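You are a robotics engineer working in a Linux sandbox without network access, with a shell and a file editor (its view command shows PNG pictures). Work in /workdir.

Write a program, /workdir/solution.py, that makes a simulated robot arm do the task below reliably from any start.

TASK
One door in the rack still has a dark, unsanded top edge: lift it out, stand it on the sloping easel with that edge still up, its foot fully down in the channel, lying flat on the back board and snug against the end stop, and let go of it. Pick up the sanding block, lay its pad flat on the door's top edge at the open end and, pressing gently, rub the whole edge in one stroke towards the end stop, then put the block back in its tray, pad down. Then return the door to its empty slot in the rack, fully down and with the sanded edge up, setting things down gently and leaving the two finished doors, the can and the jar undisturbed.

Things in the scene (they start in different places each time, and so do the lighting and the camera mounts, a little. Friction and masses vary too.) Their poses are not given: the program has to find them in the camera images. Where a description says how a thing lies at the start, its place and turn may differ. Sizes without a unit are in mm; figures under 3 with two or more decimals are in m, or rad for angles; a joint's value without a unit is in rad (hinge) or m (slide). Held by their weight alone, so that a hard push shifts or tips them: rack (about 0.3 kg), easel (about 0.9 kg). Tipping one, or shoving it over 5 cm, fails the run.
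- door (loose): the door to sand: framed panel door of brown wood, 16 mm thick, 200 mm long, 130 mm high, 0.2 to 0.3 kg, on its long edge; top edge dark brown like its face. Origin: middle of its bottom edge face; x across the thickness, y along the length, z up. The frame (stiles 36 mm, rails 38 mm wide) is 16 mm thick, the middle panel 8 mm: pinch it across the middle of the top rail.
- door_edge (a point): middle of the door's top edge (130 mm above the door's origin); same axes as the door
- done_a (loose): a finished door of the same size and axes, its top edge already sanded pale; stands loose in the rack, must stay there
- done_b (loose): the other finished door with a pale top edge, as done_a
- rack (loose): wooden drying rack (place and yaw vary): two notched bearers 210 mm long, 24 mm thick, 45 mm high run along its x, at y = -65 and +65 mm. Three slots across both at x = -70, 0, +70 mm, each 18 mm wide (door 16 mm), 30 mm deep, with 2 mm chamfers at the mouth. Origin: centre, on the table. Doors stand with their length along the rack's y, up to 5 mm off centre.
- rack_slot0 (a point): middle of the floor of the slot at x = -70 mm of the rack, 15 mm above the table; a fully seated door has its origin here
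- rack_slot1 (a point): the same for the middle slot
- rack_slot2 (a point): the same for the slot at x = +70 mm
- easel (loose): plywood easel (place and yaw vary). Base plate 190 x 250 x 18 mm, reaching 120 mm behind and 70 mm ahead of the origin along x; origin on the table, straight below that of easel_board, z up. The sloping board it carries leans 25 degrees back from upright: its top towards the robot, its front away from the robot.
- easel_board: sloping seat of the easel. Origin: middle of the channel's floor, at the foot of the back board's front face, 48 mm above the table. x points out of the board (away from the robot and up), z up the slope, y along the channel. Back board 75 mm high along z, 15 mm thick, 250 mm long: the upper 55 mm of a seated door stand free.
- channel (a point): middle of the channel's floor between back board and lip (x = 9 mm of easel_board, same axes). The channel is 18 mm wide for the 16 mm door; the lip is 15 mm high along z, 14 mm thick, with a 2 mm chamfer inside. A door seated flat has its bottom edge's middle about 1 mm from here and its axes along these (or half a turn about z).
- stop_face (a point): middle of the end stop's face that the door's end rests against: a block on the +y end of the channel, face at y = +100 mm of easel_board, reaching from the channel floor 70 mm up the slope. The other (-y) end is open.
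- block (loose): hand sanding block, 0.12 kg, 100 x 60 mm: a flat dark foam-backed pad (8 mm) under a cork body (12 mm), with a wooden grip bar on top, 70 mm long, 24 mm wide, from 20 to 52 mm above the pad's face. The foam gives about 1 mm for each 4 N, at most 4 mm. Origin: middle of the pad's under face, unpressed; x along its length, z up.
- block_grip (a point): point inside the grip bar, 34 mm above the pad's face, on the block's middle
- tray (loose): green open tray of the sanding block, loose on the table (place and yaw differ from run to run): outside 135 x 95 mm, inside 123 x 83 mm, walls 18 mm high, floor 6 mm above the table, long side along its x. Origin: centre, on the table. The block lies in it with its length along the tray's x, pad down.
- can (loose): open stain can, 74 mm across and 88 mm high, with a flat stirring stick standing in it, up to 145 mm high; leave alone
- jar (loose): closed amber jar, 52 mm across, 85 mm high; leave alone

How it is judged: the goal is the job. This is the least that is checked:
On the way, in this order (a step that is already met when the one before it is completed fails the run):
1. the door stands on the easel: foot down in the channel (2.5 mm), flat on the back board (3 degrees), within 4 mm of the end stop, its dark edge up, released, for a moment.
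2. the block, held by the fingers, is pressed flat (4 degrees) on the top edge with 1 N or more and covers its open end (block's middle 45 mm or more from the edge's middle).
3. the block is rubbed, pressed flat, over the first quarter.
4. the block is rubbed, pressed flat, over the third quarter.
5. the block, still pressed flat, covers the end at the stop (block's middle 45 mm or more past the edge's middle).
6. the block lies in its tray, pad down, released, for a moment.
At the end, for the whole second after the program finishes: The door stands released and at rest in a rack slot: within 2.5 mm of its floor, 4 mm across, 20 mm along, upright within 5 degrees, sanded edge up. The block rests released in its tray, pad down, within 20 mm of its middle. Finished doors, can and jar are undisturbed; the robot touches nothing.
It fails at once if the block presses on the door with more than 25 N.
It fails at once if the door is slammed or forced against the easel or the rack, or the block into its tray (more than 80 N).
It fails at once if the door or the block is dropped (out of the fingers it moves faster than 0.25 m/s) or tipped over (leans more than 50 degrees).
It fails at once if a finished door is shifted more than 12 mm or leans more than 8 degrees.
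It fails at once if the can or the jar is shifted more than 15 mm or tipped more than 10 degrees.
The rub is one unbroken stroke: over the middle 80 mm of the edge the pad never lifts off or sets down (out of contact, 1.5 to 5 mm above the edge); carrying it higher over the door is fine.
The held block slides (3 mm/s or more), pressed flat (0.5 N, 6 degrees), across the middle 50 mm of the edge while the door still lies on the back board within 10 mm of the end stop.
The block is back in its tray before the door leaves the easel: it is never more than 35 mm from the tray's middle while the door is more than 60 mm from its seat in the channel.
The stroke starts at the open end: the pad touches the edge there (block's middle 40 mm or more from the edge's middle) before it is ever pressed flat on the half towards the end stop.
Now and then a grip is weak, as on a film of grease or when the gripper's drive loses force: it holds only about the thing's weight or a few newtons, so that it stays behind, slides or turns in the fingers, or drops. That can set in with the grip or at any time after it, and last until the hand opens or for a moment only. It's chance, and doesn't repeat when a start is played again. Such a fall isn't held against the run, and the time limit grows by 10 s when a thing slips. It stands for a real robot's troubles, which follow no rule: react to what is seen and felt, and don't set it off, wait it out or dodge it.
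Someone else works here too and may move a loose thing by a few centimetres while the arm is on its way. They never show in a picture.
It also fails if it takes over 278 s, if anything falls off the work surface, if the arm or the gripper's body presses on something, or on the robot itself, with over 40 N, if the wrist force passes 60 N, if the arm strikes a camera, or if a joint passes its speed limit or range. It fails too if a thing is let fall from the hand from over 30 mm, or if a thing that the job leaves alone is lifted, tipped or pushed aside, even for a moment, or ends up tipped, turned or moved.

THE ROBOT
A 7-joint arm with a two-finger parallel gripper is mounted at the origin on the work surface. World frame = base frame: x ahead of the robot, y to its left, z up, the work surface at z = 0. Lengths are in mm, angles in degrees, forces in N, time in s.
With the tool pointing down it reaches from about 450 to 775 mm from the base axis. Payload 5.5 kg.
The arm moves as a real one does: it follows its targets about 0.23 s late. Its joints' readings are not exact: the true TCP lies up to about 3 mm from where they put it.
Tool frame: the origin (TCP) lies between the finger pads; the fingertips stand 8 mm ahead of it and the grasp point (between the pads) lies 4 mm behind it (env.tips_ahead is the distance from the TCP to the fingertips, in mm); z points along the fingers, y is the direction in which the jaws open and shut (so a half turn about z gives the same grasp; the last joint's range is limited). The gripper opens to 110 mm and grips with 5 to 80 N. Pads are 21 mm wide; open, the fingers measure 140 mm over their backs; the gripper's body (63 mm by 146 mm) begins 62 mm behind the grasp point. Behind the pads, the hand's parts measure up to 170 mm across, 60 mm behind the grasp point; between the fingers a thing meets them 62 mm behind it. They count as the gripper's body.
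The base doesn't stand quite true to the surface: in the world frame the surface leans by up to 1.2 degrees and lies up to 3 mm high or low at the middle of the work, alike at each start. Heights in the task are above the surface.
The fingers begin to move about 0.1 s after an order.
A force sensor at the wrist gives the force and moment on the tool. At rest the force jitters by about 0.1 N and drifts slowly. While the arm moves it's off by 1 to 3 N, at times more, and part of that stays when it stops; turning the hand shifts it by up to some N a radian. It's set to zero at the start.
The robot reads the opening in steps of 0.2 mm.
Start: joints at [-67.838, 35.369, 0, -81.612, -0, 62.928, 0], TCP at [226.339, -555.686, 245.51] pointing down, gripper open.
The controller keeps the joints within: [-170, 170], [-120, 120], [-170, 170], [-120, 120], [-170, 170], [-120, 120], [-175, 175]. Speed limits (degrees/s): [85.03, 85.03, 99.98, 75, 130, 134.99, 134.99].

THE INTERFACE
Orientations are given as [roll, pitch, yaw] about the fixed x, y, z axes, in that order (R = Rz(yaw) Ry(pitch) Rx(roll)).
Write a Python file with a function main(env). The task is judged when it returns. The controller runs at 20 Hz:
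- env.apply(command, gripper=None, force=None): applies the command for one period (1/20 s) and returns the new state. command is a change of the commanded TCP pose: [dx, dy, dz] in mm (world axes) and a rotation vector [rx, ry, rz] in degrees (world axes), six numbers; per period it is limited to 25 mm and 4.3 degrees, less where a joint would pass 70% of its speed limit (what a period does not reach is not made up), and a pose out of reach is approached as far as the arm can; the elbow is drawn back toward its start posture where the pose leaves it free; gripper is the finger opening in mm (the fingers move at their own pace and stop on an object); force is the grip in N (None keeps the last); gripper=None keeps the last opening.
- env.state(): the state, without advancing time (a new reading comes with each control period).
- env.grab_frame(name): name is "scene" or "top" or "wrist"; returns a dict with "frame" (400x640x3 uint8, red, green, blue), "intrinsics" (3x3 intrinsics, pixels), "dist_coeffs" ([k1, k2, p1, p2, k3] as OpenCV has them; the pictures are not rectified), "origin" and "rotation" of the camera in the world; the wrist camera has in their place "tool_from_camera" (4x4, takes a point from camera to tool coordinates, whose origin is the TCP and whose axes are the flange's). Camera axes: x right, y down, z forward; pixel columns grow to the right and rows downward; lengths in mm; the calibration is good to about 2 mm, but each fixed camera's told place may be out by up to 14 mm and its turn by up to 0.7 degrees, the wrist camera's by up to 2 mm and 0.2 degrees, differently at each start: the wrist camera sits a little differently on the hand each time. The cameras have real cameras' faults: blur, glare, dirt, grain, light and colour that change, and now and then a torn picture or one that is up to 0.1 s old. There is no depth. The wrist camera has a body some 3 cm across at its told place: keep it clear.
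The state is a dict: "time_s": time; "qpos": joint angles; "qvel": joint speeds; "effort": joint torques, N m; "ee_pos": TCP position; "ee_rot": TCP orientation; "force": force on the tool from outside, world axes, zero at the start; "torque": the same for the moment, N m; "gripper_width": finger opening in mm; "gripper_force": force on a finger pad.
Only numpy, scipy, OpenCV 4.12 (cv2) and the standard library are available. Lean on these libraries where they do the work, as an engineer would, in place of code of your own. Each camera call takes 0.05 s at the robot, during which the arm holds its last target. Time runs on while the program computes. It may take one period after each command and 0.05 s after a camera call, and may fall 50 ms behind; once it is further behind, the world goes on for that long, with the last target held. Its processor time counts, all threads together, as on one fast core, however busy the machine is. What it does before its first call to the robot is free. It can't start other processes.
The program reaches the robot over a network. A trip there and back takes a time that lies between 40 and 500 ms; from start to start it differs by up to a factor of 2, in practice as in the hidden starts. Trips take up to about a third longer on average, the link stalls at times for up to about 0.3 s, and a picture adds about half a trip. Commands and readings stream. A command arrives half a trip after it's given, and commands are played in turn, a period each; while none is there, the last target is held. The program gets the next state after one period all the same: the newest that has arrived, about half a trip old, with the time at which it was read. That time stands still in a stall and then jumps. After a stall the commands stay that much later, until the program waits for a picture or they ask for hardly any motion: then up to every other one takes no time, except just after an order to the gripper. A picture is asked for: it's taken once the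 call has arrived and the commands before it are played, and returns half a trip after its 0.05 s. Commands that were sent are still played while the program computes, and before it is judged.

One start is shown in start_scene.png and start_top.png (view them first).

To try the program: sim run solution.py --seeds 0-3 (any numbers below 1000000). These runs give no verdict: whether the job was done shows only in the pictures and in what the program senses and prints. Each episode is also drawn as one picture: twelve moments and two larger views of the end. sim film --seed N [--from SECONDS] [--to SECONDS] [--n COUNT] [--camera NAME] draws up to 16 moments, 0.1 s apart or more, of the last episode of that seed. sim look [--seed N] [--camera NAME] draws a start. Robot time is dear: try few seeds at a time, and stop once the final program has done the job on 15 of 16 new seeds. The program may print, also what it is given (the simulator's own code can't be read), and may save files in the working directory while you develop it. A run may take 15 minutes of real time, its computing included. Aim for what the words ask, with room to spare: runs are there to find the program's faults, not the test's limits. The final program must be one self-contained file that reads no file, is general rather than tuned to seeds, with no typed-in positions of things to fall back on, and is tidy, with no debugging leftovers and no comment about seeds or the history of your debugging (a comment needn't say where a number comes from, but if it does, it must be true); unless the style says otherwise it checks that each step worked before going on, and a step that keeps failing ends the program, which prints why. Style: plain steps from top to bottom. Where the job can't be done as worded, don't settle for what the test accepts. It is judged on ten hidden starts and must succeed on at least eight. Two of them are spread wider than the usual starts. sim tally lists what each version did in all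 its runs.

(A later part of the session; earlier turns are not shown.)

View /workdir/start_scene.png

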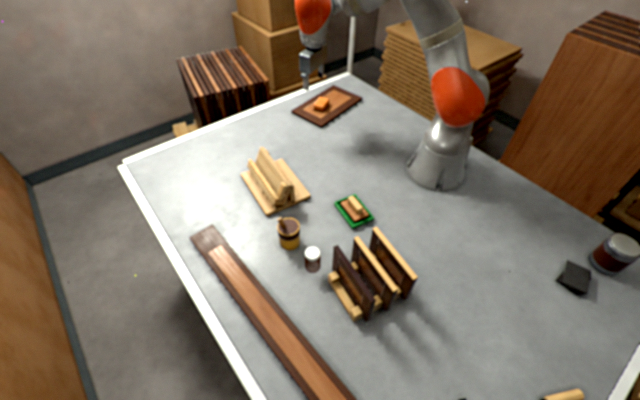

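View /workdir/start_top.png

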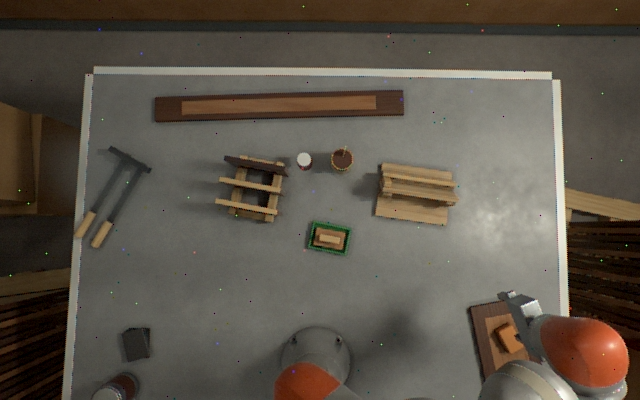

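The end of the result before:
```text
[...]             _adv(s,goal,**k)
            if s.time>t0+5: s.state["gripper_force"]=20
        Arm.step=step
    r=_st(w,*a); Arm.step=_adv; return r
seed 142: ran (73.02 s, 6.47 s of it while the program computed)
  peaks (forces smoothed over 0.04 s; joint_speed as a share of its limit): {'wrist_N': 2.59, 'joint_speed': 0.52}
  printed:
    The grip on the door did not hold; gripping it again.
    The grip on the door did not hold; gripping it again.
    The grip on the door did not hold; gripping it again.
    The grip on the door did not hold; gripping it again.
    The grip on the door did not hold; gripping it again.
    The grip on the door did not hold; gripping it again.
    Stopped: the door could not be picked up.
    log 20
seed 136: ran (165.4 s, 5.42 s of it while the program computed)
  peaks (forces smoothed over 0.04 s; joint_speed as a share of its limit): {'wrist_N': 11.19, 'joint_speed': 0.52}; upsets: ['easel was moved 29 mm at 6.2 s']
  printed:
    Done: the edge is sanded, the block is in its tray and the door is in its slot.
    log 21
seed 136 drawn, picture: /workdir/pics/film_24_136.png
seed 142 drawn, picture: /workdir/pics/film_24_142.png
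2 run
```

```bash
cd /workdir && sed -n 333,690p solution.py
```

```bash
cd /workdir && cat d/r20.txt; cat dbg.py
```

```text
        seen = [view.outline(part, parts, masked=thing.parent == "tool") for part in parts]
        points = np.vstack([transform(to_camera @ part.world(view.tool), s[0]) for part, s in zip(parts, seen)])
        keep = np.linspace(0, len(points) - 1, 240).astype(int)
        normals = np.vstack([s[2] for s in seen])[keep]
        bins = np.round(np.arctan2(normals[:, 1], normals[:, 0]) * 12 / np.pi).astype(int) % 12
        weights = np.bincount(bins)[bins] ** -0.3    # short edges count for more than their length
        points, first_row = np.float32(view.K @ points[keep].T), np.float32(bins * len(mask))
        score = []
        for batch in batches:
            u, v, depth = points[:, None] + batch.T[..., None]
            rows = np.clip(v / depth, 0, len(mask) - 1) + first_row
            score.extend(cv2.remap(maps, u / depth, rows, cv2.INTER_NEAREST) @ weights / weights.sum())
        if max(score) > best_score:
            best_score, best = max(score), thing.offset + np.r_[shifts[np.argmax(score)], 0, 0, 0, 0]
    thing.offset = best


def restore(offsets):
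    for thing, offset in offsets.items():
        thing.offset = offset.copy()


def fit(sightings, free, scene, reaches=(5, 3, 2)):
    """Adjust the offsets of `free` until the edges of each (view, thing) lie on those in the picture.

    Returns the share of visible edge points that found their edge, for the upright or the level
    edges of the picture, whichever is lower.
    """
    views = {view for view, _ in sightings}
    unknowns = [(t, i) for t in free for i, spread in enumerate(t.spread) if spread]
    prior = np.array([float(t.spread[i]) for t, i in unknowns]) ** -2

    def misses():
        for view in views:
            view.update()
        return np.concatenate([(view.project(transform(thing.world(view.tool), own)) * normals).sum(1) - edge
                               for view, thing, own, normals, edge in matches])

    for reach in reaches:
        matches, contrast = [], np.zeros(0)
        for view, thing in sightings:
            own, pixels, normals = view.outline(thing, scene)
            if len(own):
                shift, found = view.edges_near(pixels, normals, reach)
                matches.append((view, thing, own, normals, (pixels * normals).sum(1) + shift))
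                contrast = np.r_[contrast, found]
        if len(contrast) < 15:
            return 0.0
        r, columns = misses(), []
        for thing, i in unknowns:
            thing.offset[i] += 0.01
            columns.append((misses() - r) / 0.01)
            thing.offset[i] -= 0.01
        J, now = np.array(columns).T, np.array([t.offset[i] for t, i in unknowns])
        step = np.zeros(len(now))
        for _ in range(6):
            w = contrast ** 2 / (contrast ** 2 + 6) / (1 + ((r + J @ step) / (0.3 * reach)) ** 2)
            step = -np.linalg.solve(J.T * w @ J + np.diag(prior), J.T * w @ r + prior * now)
        for (thing, i), d in zip(unknowns, step):
            thing.offset[i] += d
        r = misses()
    hit = (np.abs(r) < 1.4) & (contrast > 1)
    upright = np.concatenate([np.abs(match[3][:, 0]) > 0.7 for match in matches])
    return min(hit[group].sum() / max(group.sum(), 8) for group in (upright, ~upright))


# ---------------------------------------------------------------- the arm

class Arm:
    """Moves and force readings that allow for the link's delay."""

    def __init__(self, env):
        self.env, self.joints = env, Joints()
        self.readings = deque([env.state()], maxlen=12)
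        self.aim = self.tool()    # the pose last commanded
        self.trip = 0.5           # the link's round trip, measured with the first pictures
        self.holding = False

    @property
    def state(self):
        return self.readings[-1]

    @property
    def time(self):
        return self.state["time_s"]

    @property
    def touch_speed(self):
        """Slow enough to stop within about a millimetre of a hard contact."""
        return 0.9 / (self.trip + 0.3)

    @property
    def grip_is_weak(self):
        return self.state["gripper_force"] < 0.8 * GRIP_FORCE

    def tool(self):
        return self.joints.tool(self.state)

    def force(self, count=3):
        return np.mean([s["force"] for s in list(self.readings)[-count:]], axis=0)

    def note(self, state):
        if state["time_s"] > self.time:
            self.readings.append(state)

    def step(self, goal, **gripper):
        """One control period, with an eye on the grip."""
        goal = within_reach(goal)
        self.note(self.env.apply(change(self.aim, goal).tolist(), **gripper))
        self.aim = goal
        if self.holding and self.state["gripper_width"] < 10:
            self.holding = False
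            raise Dropped

    def picture(self, name):
        shot = self.env.grab_frame(name)
        self.note(self.env.state())
        return shot

    def wait_until(self, steady, least):
        """Hold still until steady(earlier, latest) is true of the readings, `least` s past the link's delay."""
        start = self.time
        while self.time < start + 4:
            self.step(self.aim)
            if self.time > start + self.trip + least and steady(self.readings[-4], self.state):
                return

    def settle(self):
        self.wait_until(lambda a, b: near(reading(a), reading(b), 0.25, 0.06), 0.25)

    def grip(self, opening):
        self.holding = False
        self.step(self.aim, gripper=opening, force=GRIP_FORCE)
        self.wait_until(lambda a, b: abs(a["gripper_width"] - b["gripper_width"]) < 0.5, 0.4)
        self.holding = opening == 0 and self.state["gripper_width"] > 10

    def path(self, goal, speed):
        """Poses of a smooth straight move; the heading never crosses 0, where the last joint ends."""
        start = self.aim
        swing = heading(goal) - heading(start)
        rest = change(pose(yaw=swing) @ start, goal)[3:]
        length = max(norm(change(start, goal)[:3]), norm(wrist(goal) - wrist(start)))
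        seconds = max(length / speed, abs(swing) / 52, norm(rest) / 20, np.sqrt(length / 250), 0.15)
        t = np.linspace(0, 1, int(seconds / PERIOD) + 2)[1:]
        for s in 3 * t ** 2 - 2 * t ** 3:
            T = pose(*(start[:3, 3] * (1 - s) + goal[:3, 3] * s))
            T[:3, :3] = (Rotation.from_rotvec(s * rest, degrees=True).as_matrix()
                         @ (pose(yaw=s * swing) @ start)[:3, :3])
            yield T

    def glide(self, goal, speed=150):
        for T in self.path(goal, speed):
            self.step(T)

    def move(self, goal, speed=150):
        """Go to the goal through free space and come to rest there."""
        for _ in range(3):
            self.glide(goal, speed)
            self.settle()
            self.aim = self.tool()
            if near(self.aim, goal, 2, 0.5):
                return
        raise Failure(f"the arm cannot reach {numbers(goal).round()}")

    def feel(self, goal, speed, limit, zero=None):
        """Creep towards the goal; at a resisting force over `limit`, stop where it was felt and return True."""
        zero = self.force(4) if zero is None else zero
        way = goal[:3, 3] - self.aim[:3, 3]
        count = int(norm(way) / speed / PERIOD) + 1
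        steps = [pose(*(way * (k / count - 1))) @ goal for k in range(1, count + 1)]
        for T in steps + [goal] * int((self.trip + 0.4) / PERIOD):
            self.step(T)
            if (zero - self.force(2)) @ way > limit * norm(way):
                ahead = (self.aim[:3, 3] - self.tool()[:3, 3]) @ way / (way @ way)
                self.step(pose(*(-way * ahead)) @ self.aim)
                self.settle()
                return True
        return False

    def descend(self, at, tight, end):
        """Lower to at(end), creeping past the height `tight` where it could catch. False if it did."""
        self.move(at(tight + 2), 60)
        zero = self.force(4)
        return not (self.feel(at(tight - 2.5), self.touch_speed, 4, zero) or self.feel(at(end), 15, 6, zero))


# ---------------------------------------------------------------- the workplace

class Workplace:
    """The arm, and where everything is believed to be."""

    def __init__(self, env):
        self.arm = Arm(env)
        self.table = Thing("table", [], "world", pose(), (0, 0, 10, 1, 1, 0))
        self.hold = Thing("hold", [], "tool", PINCH, SLIPPING)    # its offset is the slip since the grasp
        self.easel = Thing("easel", EASEL, self.table, pose(), ON_TABLE)
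        self.rack = Thing("rack", RACK, self.table, pose(), ON_TABLE)
        self.tray = Thing("tray", TRAY, self.table, pose(), ON_TABLE)
        self.block = Thing("block", BLOCK, self.tray, TRAY_FLOOR, IN_TRAY)
        self.doors = [Thing("door", DOOR, self.rack, slot, IN_SLOT) for slot in SLOTS]
        self.scene = [self.easel, self.rack, self.tray, self.block] + self.doors
        self.camera = self.door = self.slot = None
        self.grasp = None    # the tool in the frame of the thing last picked up
        self.slip = 0        # as last seen: the largest of the slides, in mm, and the turn, in degrees

    @property
    def held(self):
        return next((t for t in self.scene if t.parent is self.hold), None)

    def parts(self, thing):
        """What is matched to the picture to find the thing: itself and the doors that stand in it."""
        return [self.held] if thing is self.hold else [thing] + [d for d in self.doors if d.parent is thing]

    def wrist_view(self):
        shot = self.arm.picture("wrist")
        if self.camera is None:
            self.camera = Thing("camera", [], "tool", np.array(shot["tool_from_camera"]), ON_HAND)
        return View(shot, self.camera, self.arm.joints, self.arm.state)

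    def match(self, view, thing, shifts, turns):
        """Find the thing near where it was; if it does not show, leave it as it was and return False."""
        parts = self.parts(thing)
        free = [thing] if thing is self.hold else parts
        sightings = [(view, part) for part in parts]
        before = {t: t.offset.copy() for t in free}
        share = fit(sightings, free, self.scene)
        if share < 0.95:
            fitted = {t: t.offset for t in free}
            restore(before)
            search(view, thing, parts, self.scene, shifts, turns)
            searched = fit(sightings, free, self.scene)
            if searched > share + 0.05:
                share = searched
            else:
                restore(fitted)
        if share < 0.5:
            restore(before)
        return share >= 0.5

    def see_held(self, view):
        """Measure how far the held thing has slid and turned in the fingers."""
        hold = self.hold
        hold.put("tool", hold.rest, SLIDING_DOWN)
        seen = (self.held is self.door and fit([(view, self.door)], [hold], self.scene) > 0.8
                and -1.5 < hold.offset[1] < 5)
        if not seen:
            hold.put("tool", hold.rest, SLIPPING)
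            seen = self.match(view, hold, grid(30, 30, 1), range(-14, 15, 2))
        # Lengthwise the block reads coarsely: the cork's end and the pad's end look alike.
        self.slip = np.abs(hold.offset * (0.6 if self.held is self.block else 1, 1, 0, 0, 0, 1)).max()
        if self.held is self.block and self.slip < CLEAR_SLIP:
            hold.put("tool", hold.rest, SLIPPING)
        return seen

    def look(self, base=None, thing=None, within=60):
        """From where the arm is, find the held thing, a base (rack, easel, tray) and a thing on it."""
        for _ in range(TRIES):
            view = self.wrist_view()
            if self.held and not self.see_held(view):
                missing = self.held
            elif base and base.boxes and not self.match(view, base, grid(within, within, 3), range(-15, 16, 3)):
                missing = base
            elif thing is self.block and not self.match(view, thing, grid(10, 10, 2) - thing.offset[:2],
                                                        range(-18, 19, 3)):
                missing = thing
            elif thing in self.doors and not self.match(view, thing, grid(0, 50, 1), [0]):
                missing = thing
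            else:
                return view
            self.arm.settle()
        raise Failure(f"the {missing.name} is not to be seen where it should be")

    def hover(self, goal, base, thing=None, speed=150):
        """Go to goal() and look, again and again until what is seen hardly changes the goal."""
        for _ in range(TRIES + 2):
            self.arm.move(within_reach(goal()), speed)
            self.look(base, thing)
            if near(self.arm.aim, within_reach(goal()), 6, 3):
                return
        raise Failure(f"the hand cannot be lined up over the {base.name}")

    def travel(self, goal, hanging=30):
        """Rise, then cross to above the goal, with what hangs below the TCP clear of everything."""
        height = max(CLEAR_HEIGHT + hanging, goal[2, 3])
        if self.arm.aim[2, 3] < height - 5:
            self.arm.glide(at_height(self.arm.aim, height))
        self.arm.glide(at_height(goal, height), 170)

    def ease(self, places, grasp):
        """How comfortably the arm holds a thing at these places: up to 25 for each of reach and room."""
        fixtures = [self.easel] + [door for door in self.doors if door is not self.held]
        points = np.vstack([transform(t.world(), t.samples[:, :3]) for t in fixtures])
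        tools = [place @ grasp for place in places]
        reach = min(spare_reach(T) for T in tools)
        room = min(box.distance(T, points) for T in tools for box in HAND)
        twist = max(abs(heading(T) - 180 - np.degrees(np.arctan2(wrist(T)[1], wrist(T)[0]))) for T in tools)
        return min(reach, 25) + min(room, 25) + 3 * min(reach, room - 5, 0) - 0.05 * twist - 5 * max(twist - 140, 0)

    def best_turn(self, *places):
        """No turn or a half turn of the thing, whichever is easier at these places."""
        return max(HALF_TURNS, key=lambda turn: self.ease(places, turn @ self.grasp))

    def plan_grasp(self, upright, stations):
        """Lean the upright grasp about the jaws' axis as far as the stations (lists of places) need it."""
        def leaning(angle):
            return pose(z=11 * abs(np.sin(np.radians(angle)))) @ upright @ pose(pitch=angle)

        def merit(angle):
            return sum(max(self.ease(places, turn @ leaning(angle)) for turn in HALF_TURNS)
                       for places in stations) - 0.8 * abs(angle)

        self.grasp = leaning(max(range(-20, 21, 4), key=merit))

    def raised(self, height):
        """The commanded pose, moved up along the axis of the thing last picked up."""
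        return self.arm.aim @ inv(self.grasp) @ pose(z=height) @ self.grasp

    def stroke_places(self, aside=ASIDE[-1]):
        """Where the block starts and ends its stroke, running this far outwards of the edge's middle."""
        return [self.door.world() @ TOP_EDGE @ pose(along, -aside) for along in (-STROKE_END, STROKE_END)]

    def carrying(self, place):
        """The tool pose that brings the held thing to this place."""
        return place @ inv(self.hold.world() @ self.held.rest)

    def held_at(self, place):
        """The held thing's position in the frame of this place."""
        return (inv(place) @ self.hold.world(self.arm.aim) @ self.held.rest)[:3, 3]

    def door_is_seated(self):
        x, y, z, roll, pitch, _ = np.abs(self.door.offset)
        return max(x, y, z) < 2.5 and max(roll, pitch) < 2.5


# ---------------------------------------------------------------- finding things

def find_roughly(w):
    """Find easel, rack and tray in the top camera, and time the link."""
    shots, times = [], []
    for _ in range(4):
        shots.append(w.arm.picture("top"))
        times.append(w.arm.time)
    w.arm.trip = (np.diff(times).min() - PERIOD) / 1.5
    shot = dict(shots[-1], frame=np.mean([s["frame"] for s in shots], axis=0).astype(np.uint8))
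    camera = Thing("top camera", [], "world", pose(*shot["origin"], *shot["rotation"]), FIXED)
    view = View(shot, camera, w.arm.joints, w.arm.state)
    spots = grid(840, 840, 8)
    spots = spots[(norm(spots, axis=1) > 380) & (norm(spots, axis=1) < 840) & (spots[:, 0] > 250)]

    u, v = view.pixels(np.c_[spots, np.full(len(spots), 30)])
    red, yellow = (cv2.GaussianBlur(view.lab[..., c] - np.median(view.lab[v, u, c]), (0, 0), 1.5) for c in (1, 2))
    green = cv2.GaussianBlur(np.maximum(-red - 15, 0), (0, 0), 12)[v, u]
    wood = cv2.blur(np.clip((yellow + red - 8) / 12, 0, 1), (51, 51))[v, u]

    w.tray.put(w.table, pose(*spots[green.argmax()]), ON_TABLE)
    search(view, w.tray, [w.tray, w.block], [], grid(48, 48, 4), range(-90, 90, 6))
    for thing, least_wood in ((w.easel, 0.85), (w.rack, 0.5)):    # the easel is the larger patch of wood
        likely = spots[wood >= least_wood * wood.max()]
```

```text
   0.0 >> find_roughly
   1.1 >> survey
   4.8   match 4 easel 0.95 [  6.99 -13.76   2.15] 0.77s
   8.0   match 5 easel 0.87 [-0.96 -1.56 -0.07] 0.60s
  11.1   match 6 easel 0.90 [ 2.89 -0.99 -0.06] 0.71s
  15.6   match 7 rack 0.92 [ 0.68 -8.15 -2.08] 0.69s
  18.9   match 8 rack 0.94 [ 3.2  -0.48  0.14] 0.74s
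  18.9 cam [-1.73 -2.03  1.08  0.01  0.12 -0.04] joints [ 0.   -0.    0.01 -0.04 -0.25  0.08 -0.1 ] table [ 0.    0.    6.73 -0.26  1.01  0.  ] trip 0.16106666666666666 easel [ 477.33 -239.56   -9.57] rack [385.12 302.79  10.19] tray [527.91  72.    72.01]
  18.9 >> pick_up
  18.9   plan lean 20 [(281, 77), (89, 31)]
  22.8   match 9 rack 0.95 [ 0.11 -0.31  0.09] 0.43s
  22.8   match 9 door 0.99 [-0.27  4.22  0.    0.   -0.1   0.07] 0.04s
  27.1   feel from 24.2 2.0 4 False left 0.0
  29.8   feel from 27.1 15 6 False left 0.0
  30.6   match 10 rack 0.94 [0.07 0.13 0.11] 0.52s
  30.6   match 10 door 0.91 [-0.34  4.3   0.    0.   -0.17 -0.01] 0.08s
  33.4   match 12 hold 0.50 [-0.61 -3.93  0.21  0.    0.18 -0.27] 0.95s
  33.4   held 12 door True 0.50 [-0.61 -3.93  0.21 -0.27] slip 3.9 ref [ 0.69  0.38 -2.14] F 50
  36.7   feel from 34.6 2.0 2.5 False left 0.0
  38.5   match 13 rack 0.92 [ 0.04 -0.03 -0.  ] 1.70s
  38.5   match 13 door 0.91 [-0.44  4.08  0.    0.   -0.21 -0.01] 0.14s
  41.4   match 15 hold 0.47 [-0.84 -5.17  0.27  0.    0.18 -0.39] 0.88s
  41.4   held 15 door True 0.47 [-0.84 -5.17  0.27 -0.39] slip 5.2 ref [ 0.71  0.78 -2.43] F 50
  44.6   feel from 42.5 2.0 2.5 False left 0.0
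  46.4   match 16 rack 0.90 [-0.01  0.   -0.01] 0.68s
  46.4   match 16 door 0.91 [-0.43  3.92  0.    0.   -0.2   0.01] 0.08s
  49.2   match 18 rack 0.93 [-0.04  0.04  0.04] 0.94s
  49.2   match 18 door 0.94 [-0.49  3.91  0.    0.   -0.21  0.05] 0.07s
  51.9   match 20 hold 0.54 [-0.55 -3.63  0.15  0.    0.17 -0.25] 0.27s
  51.9   held 20 door True 0.54 [-0.55 -3.63  0.15 -0.25] slip 3.6 ref [ 0.67  0.34 -1.95] F 50
  55.0   feel from 52.9 2.0 2.5 False left 0.0
  56.8   match 21 rack 0.92 [-0.04  0.02 -0.02] 0.72s
  56.8   match 21 door 0.94 [-0.52  3.88  0.    0.   -0.21  0.08] 0.07s
  59.7   match 23 hold 0.50 [-0.61 -4.    0.19  0.    0.17 -0.26] 0.59s
  59.7   held 23 door True 0.50 [-0.61 -4.    0.19 -0.26] slip 4.0 ref [ 0.67  0.39 -2.11] F 50
  63.0   feel from 60.9 2.0 2.5 False left 0.0
  64.8   match 24 rack 0.92 [ 0.01 -0.03 -0.01] 0.51s
  64.8   match 24 door 0.91 [-0.55  3.86  0.    0.   -0.23  0.1 ] 0.07s
  67.5   match 26 hold 0.50 [-0.56 -3.64  0.12  0.    0.19 -0.26] 1.00s
  67.5   held 26 door True 0.50 [-0.56 -3.64  0.12 -0.26] slip 3.6 ref [ 0.66  0.38 -2.11] F 50
  70.8   feel from 68.8 2.0 2.5 False left 0.0
from solution import *
import solution as S
import pickle,time,sys
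np.set_printoptions(precision=2,suppress=True,linewidth=170)
def load(k): return pickle.load(open(f'd/r{k}.pkl','rb'))
def tile(I,n):
    I=list(I)
    while len(I)%n: I.append(I[0]*0)
    return np.vstack([np.hstack(I[i:i+n]) for i in range(0,len(I),n)])
def rebuild(D,i):
    n,f,st=D['shots'][i]; sn=[s for s in D['snaps'] if s[0]==i]
    if not sn: return None,None
    _,eye,th=sn[-1]; J=Joints(); eye,J.offset=eye if len(eye)==2 else (eye,np.array([0,.07,0,-.03,-.29,.05,-.04]))
    cam=Thing('cam',[],'tool',np.array(f['tool_from_camera']),FIXED)
    v=View(f,cam,J,st); cam.rest=inv(v.tool)@eye; v.update()
    B=dict(easel=EASEL,rack=RACK,tray=TRAY,block=BLOCK,door=DOOR)
    return v,[Thing(n,B[n],'world',T,FIXED) for n,T in th]
def overlay(D,i,z=2,crop=None,dots=True):
    v,scene=rebuild(D,i)
    im=cv2.resize(D['shots'][i][1]['frame'][...,::-1],None,fx=z,fy=z,interpolation=cv2.INTER_CUBIC)
    for t in scene if v and dots else []:
        own,px,n=v.outline(t,scene)
        if not len(px): continue
        s,c=v.edges_near(px,n,2)
        for p,ss,cc in zip(px,s,c):
            cv2.circle(im,tuple(np.round((p+.5)*z-.5).astype(int)),1,(255,0,0) if abs(ss)<1 and cc>2 else (0,0,255),-1)
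    if crop: x,y,w,h=crop; im=im[y*z:(y+h)*z,x*z:(x+w)*z]
    im=im.copy(); cv2.putText(im,str(i),(5,20),0,.7,(0,0,255),2)
    return im
def show(k,ids,z=2,crop=(160,0,320,320),n=3,fn='m.png',dots=True):
    D=load(k); cv2.imwrite(fn,tile([overlay(D,i,z,crop,dots) for i in ids],n))
def trace(k,t0,t1,step=2):
    D=load(k); L=[l for l in D['log'] if t0<=l[0]['time_s']<=t1 and l[1] is not None]
    R=L[0][1][:3,:3]; p0=L[0][0]['ee_pos']; a0=L[0][1][:3,3]
    for st,aim,kw in L[::step]:
        print(f"{st['time_s']:.2f}",(aim[:3,3]-a0)@R,(st['ee_pos']-p0)@R,st['force']@R,st['torque']@R,round(st['gripper_width'],1),round(st['gripper_force'],1))
```

```bash
cd /workdir && python -c "
from dbg import *
show(20,[10,11,12,14,15,20],z=2,crop=(160,0,320,320))
show(20,[10,11,12],z=2,crop=(160,0,320,320),dots=False,fn='m2.png')"; cat d/r19.txt | head -40; grep -h "held.*door" d/r1[6-9].txt d/r21.txt | head -70
```

View /workdir/m.png

```text
   0.0 >> find_roughly
   1.8 >> survey
   6.3   match 4 easel 0.96 [ 3.07 -6.09  1.97] 0.03s
   9.6   match 5 easel 1.00 [-0.48  0.98  0.02] 0.04s
  12.9   match 6 easel 0.99 [ 0.07 -1.11 -0.02] 0.04s
  17.3   match 7 rack 0.65 [-6.31 -1.6  -3.05] 0.84s
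  21.0   match 8 rack 0.91 [-1.03 -1.47 -0.21] 0.14s
  21.0 cam [-0.44 -1.71  0.3  -0.15  0.14 -0.04] joints [ 0.   -0.12 -0.07 -0.21 -0.14  0.13 -0.08] table [ 0.    0.    7.33 -0.19  1.05  0.  ] trip 0.2833333333333333 easel [ 526.67 -230.08   -3.85] rack [606.15 234.47   9.03] tray [519.91  32.    78.01]
  21.0 >> pick_up
  21.0   plan lean 0 [(279, 175), (86, 26)]
  24.5   match 9 rack 0.99 [ 0.05 -0.5  -0.08] 0.14s
  24.5   match 9 door 1.00 [-0.03  0.86  0.    0.   -0.01  0.04] 0.04s
  29.6   feel from 25.9 1.5 4 False left 0.0
  32.3   feel from 29.6 15 6 False left 0.0
  33.4   match 10 rack 0.99 [ 0.26 -0.14 -0.09] 0.14s
  33.4   match 10 door 0.95 [-0.16  0.9   0.    0.   -0.05  0.1 ] 0.04s
  36.6   held 12 door True 0.91 [ 0.   -0.17  0.    0.  ] slip 0.2 ref [-0.11  0.26  0.74] F 50
  44.7   held 13 door True 1.00 [ 0.   -0.46  0.08  0.  ] slip 0.5 ref [-0.11  0.26  0.74] F 50
  44.7   match 13 easel 0.98 [ 0.25 -0.34 -0.  ] 0.04s
  47.2   held 14 door True 1.00 [ 0.   -0.47  0.08  0.  ] slip 0.5 ref [-0.11  0.26  0.74] F 50
  47.2   match 14 easel 0.91 [-0.01 -0.05 -0.01] 0.03s
  47.2 >> lower_door
  49.2   held 15 door True 0.98 [ 0.   -0.59  0.11  0.  ] slip 0.6 ref [-0.11  0.26  0.74] F 50
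  49.2   match 15 easel 0.96 [-0.12 -0.06 -0.03] 0.04s
  54.0   feel from 50.4 1.5 4 False left 0.0
  55.4   feel from 54.0 15 6 False left 0.0
  55.4 >> push_to_stop
  57.4   feel from 55.4 1.5 2.5 True left 11.6
  61.9   feel from 58.7 1.5 1.5 True left 2.23
  62.7 >> let_go
  65.6   match 16 easel 0.96 [ 0.46  0.49 -0.07] 0.07s
  65.6   match 16 door 1.00 [-0.05 -0.54 -0.1   0.01 -0.1   0.  ] 0.04s
  65.6 >> pick_up
  65.6   plan lean 12 [(258, 132), (91, 25)]
  72.9   match 17 tray 1.00 [-3.39 -7.54 -0.59] 0.23s
  72.9   match 17 block 1.00 [-4.65  4.03  0.    0.    0.    1.42] 0.13s
  74.8   match 18 tray 1.00 [ 0.08 -0.12 -0.  ] 0.03s
  74.8   match 18 block 1.00 [-4.55  4.09  0.    0.    0.    1.44] 0.03s
  79.9   feel from 76.2 1.5 4 False left 0.0
  82.2   feel from 79.9 15 6 False left 0.0
  33.8   held 12 door True 0.03 [-0.37 -2.87  0.03 -0.34] slip 2.9 ref [ 0.56  0.2  -1.45] F 50
  42.0   held 13 door True 0.97 [-0.28 -2.45  0.5   0.38] slip 2.4 ref [ 0.56  0.2  -1.45] F 50
  44.5   held 14 door True 0.47 [-0.05 -2.4   0.46  0.15] slip 2.4 ref [ 0.56  0.2  -1.45] F 50
  46.7   held 15 door True 0.87 [-0.05 -2.73  0.49  0.03] slip 2.7 ref [ 0.56  0.2  -1.45] F 50
  53.2   held 16 door True 0.69 [-0.04 -3.59  0.49 -0.17] slip 3.6 ref [ 0.56  0.2  -1.45] F 50
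  36.0   held 12 door True 0.83 [ 0.34 -1.77  0.34  1.16] slip 1.8 ref [-0.03  0.6   2.63] F 50
  43.1   held 13 door True 1.00 [ 0.   -0.21  0.04  0.  ] slip 0.2 ref [-0.03  0.6   2.63] F 50
  45.4   held 14 door True 1.00 [ 0.   -0.21  0.07  0.  ] slip 0.2 ref [-0.03  0.6   2.63] F 50
  47.3   held 15 door True 1.00 [ 0.   -0.21  0.08  0.  ] slip 0.2 ref [-0.03  0.6   2.63] F 50
 144.3   held 32 door True 1.00 [0.   0.06 0.02 0.  ] slip 0.1 ref [-0.01 -0.19  1.06] F 50
 150.8   held 33 door True 1.00 [ 0.    0.24 -0.05  0.  ] slip 0.2 ref [-0.01 -0.19  1.06] F 50
 153.9   held 34 door True 0.86 [ 0.    0.48 -0.08  0.  ] slip 0.5 ref [-0.01 -0.19  1.06] F 50
  35.8   held 12 door True 1.00 [ 0.    0.2  -0.03  0.  ] slip 0.2 ref [ 0.02 -0.01  2.23] F 50
  43.7   held 13 door True 1.00 [ 0.    0.79 -0.08  0.  ] slip 0.8 ref [ 0.02 -0.01  2.23] F 50
  46.0   held 14 door True 1.00 [ 0.    1.13 -0.09  0.  ] slip 1.1 ref [ 0.02 -0.01  2.23] F 50
  48.0   held 15 door True 1.00 [ 0.    0.77 -0.07  0.  ] slip 0.8 ref [ 0.02 -0.01  2.23] F 50
 147.7   held 32 door True 1.00 [-0.12 -2.31  0.06  0.26] slip 2.3 ref [ 0.04 -0.21  0.44] F 50
 155.8   held 33 door True 1.00 [ 0.   -0.91 -0.08  0.  ] slip 0.9 ref [ 0.04 -0.21  0.44] F 50
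 158.9   held 34 door True 0.98 [ 0.   -1.12 -0.02  0.  ] slip 1.1 ref [ 0.04 -0.21  0.44] F 50
  36.6   held 12 door True 0.91 [ 0.   -0.17  0.    0.  ] slip 0.2 ref [-0.11  0.26  0.74] F 50
  44.7   held 13 door True 1.00 [ 0.   -0.46  0.08  0.  ] slip 0.5 ref [-0.11  0.26  0.74] F 50
  47.2   held 14 door True 1.00 [ 0.   -0.47  0.08  0.  ] slip 0.5 ref [-0.11  0.26  0.74] F 50
  49.2   held 15 door True 0.98 [ 0.   -0.59  0.11  0.  ] slip 0.6 ref [-0.11  0.26  0.74] F 50
 155.7   held 32 door True 0.95 [ 0.    0.17 -0.02  0.  ] slip 0.2 ref [-0.27  0.06  0.54] F 50
 163.5   held 33 door True 0.89 [ 0.    0.16 -0.14  0.  ] slip 0.2 ref [-0.27  0.06  0.54] F 50
 166.6   held 34 door True 0.93 [ 0.    0.08 -0.14  0.  ] slip 0.1 ref [-0.27  0.06  0.54] F 50
  42.2   held 15 door True 1.00 [ 0.   -0.04  0.03  0.  ] slip 0.0 ref [0.09 0.56 2.32] F 50
  49.7   held 16 door True 1.00 [0.   0.38 0.05 0.  ] slip 0.4 ref [0.09 0.56 2.32] F 50
  51.9   held 17 door True 1.00 [0.   0.38 0.07 0.  ] slip 0.4 ref [0.09 0.56 2.32] F 50
  53.9   held 18 door True 1.00 [0.   0.39 0.07 0.  ] slip 0.4 ref [0.09 0.56 2.32] F 50
 143.1   held 35 door True 1.00 [ 0.   -0.01 -0.07  0.  ] slip 0.0 ref [ 0.02 -0.1  -0.41] F 50
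 150.2   held 36 door True 1.00 [ 0.   -1.01 -0.08  0.  ] slip 1.0 ref [ 0.02 -0.1  -0.41] F 50
 153.1   held 37 door True 0.98 [ 0.   -0.93 -0.08  0.  ] slip 0.9 ref [ 0.02 -0.1  -0.41] F 50
```

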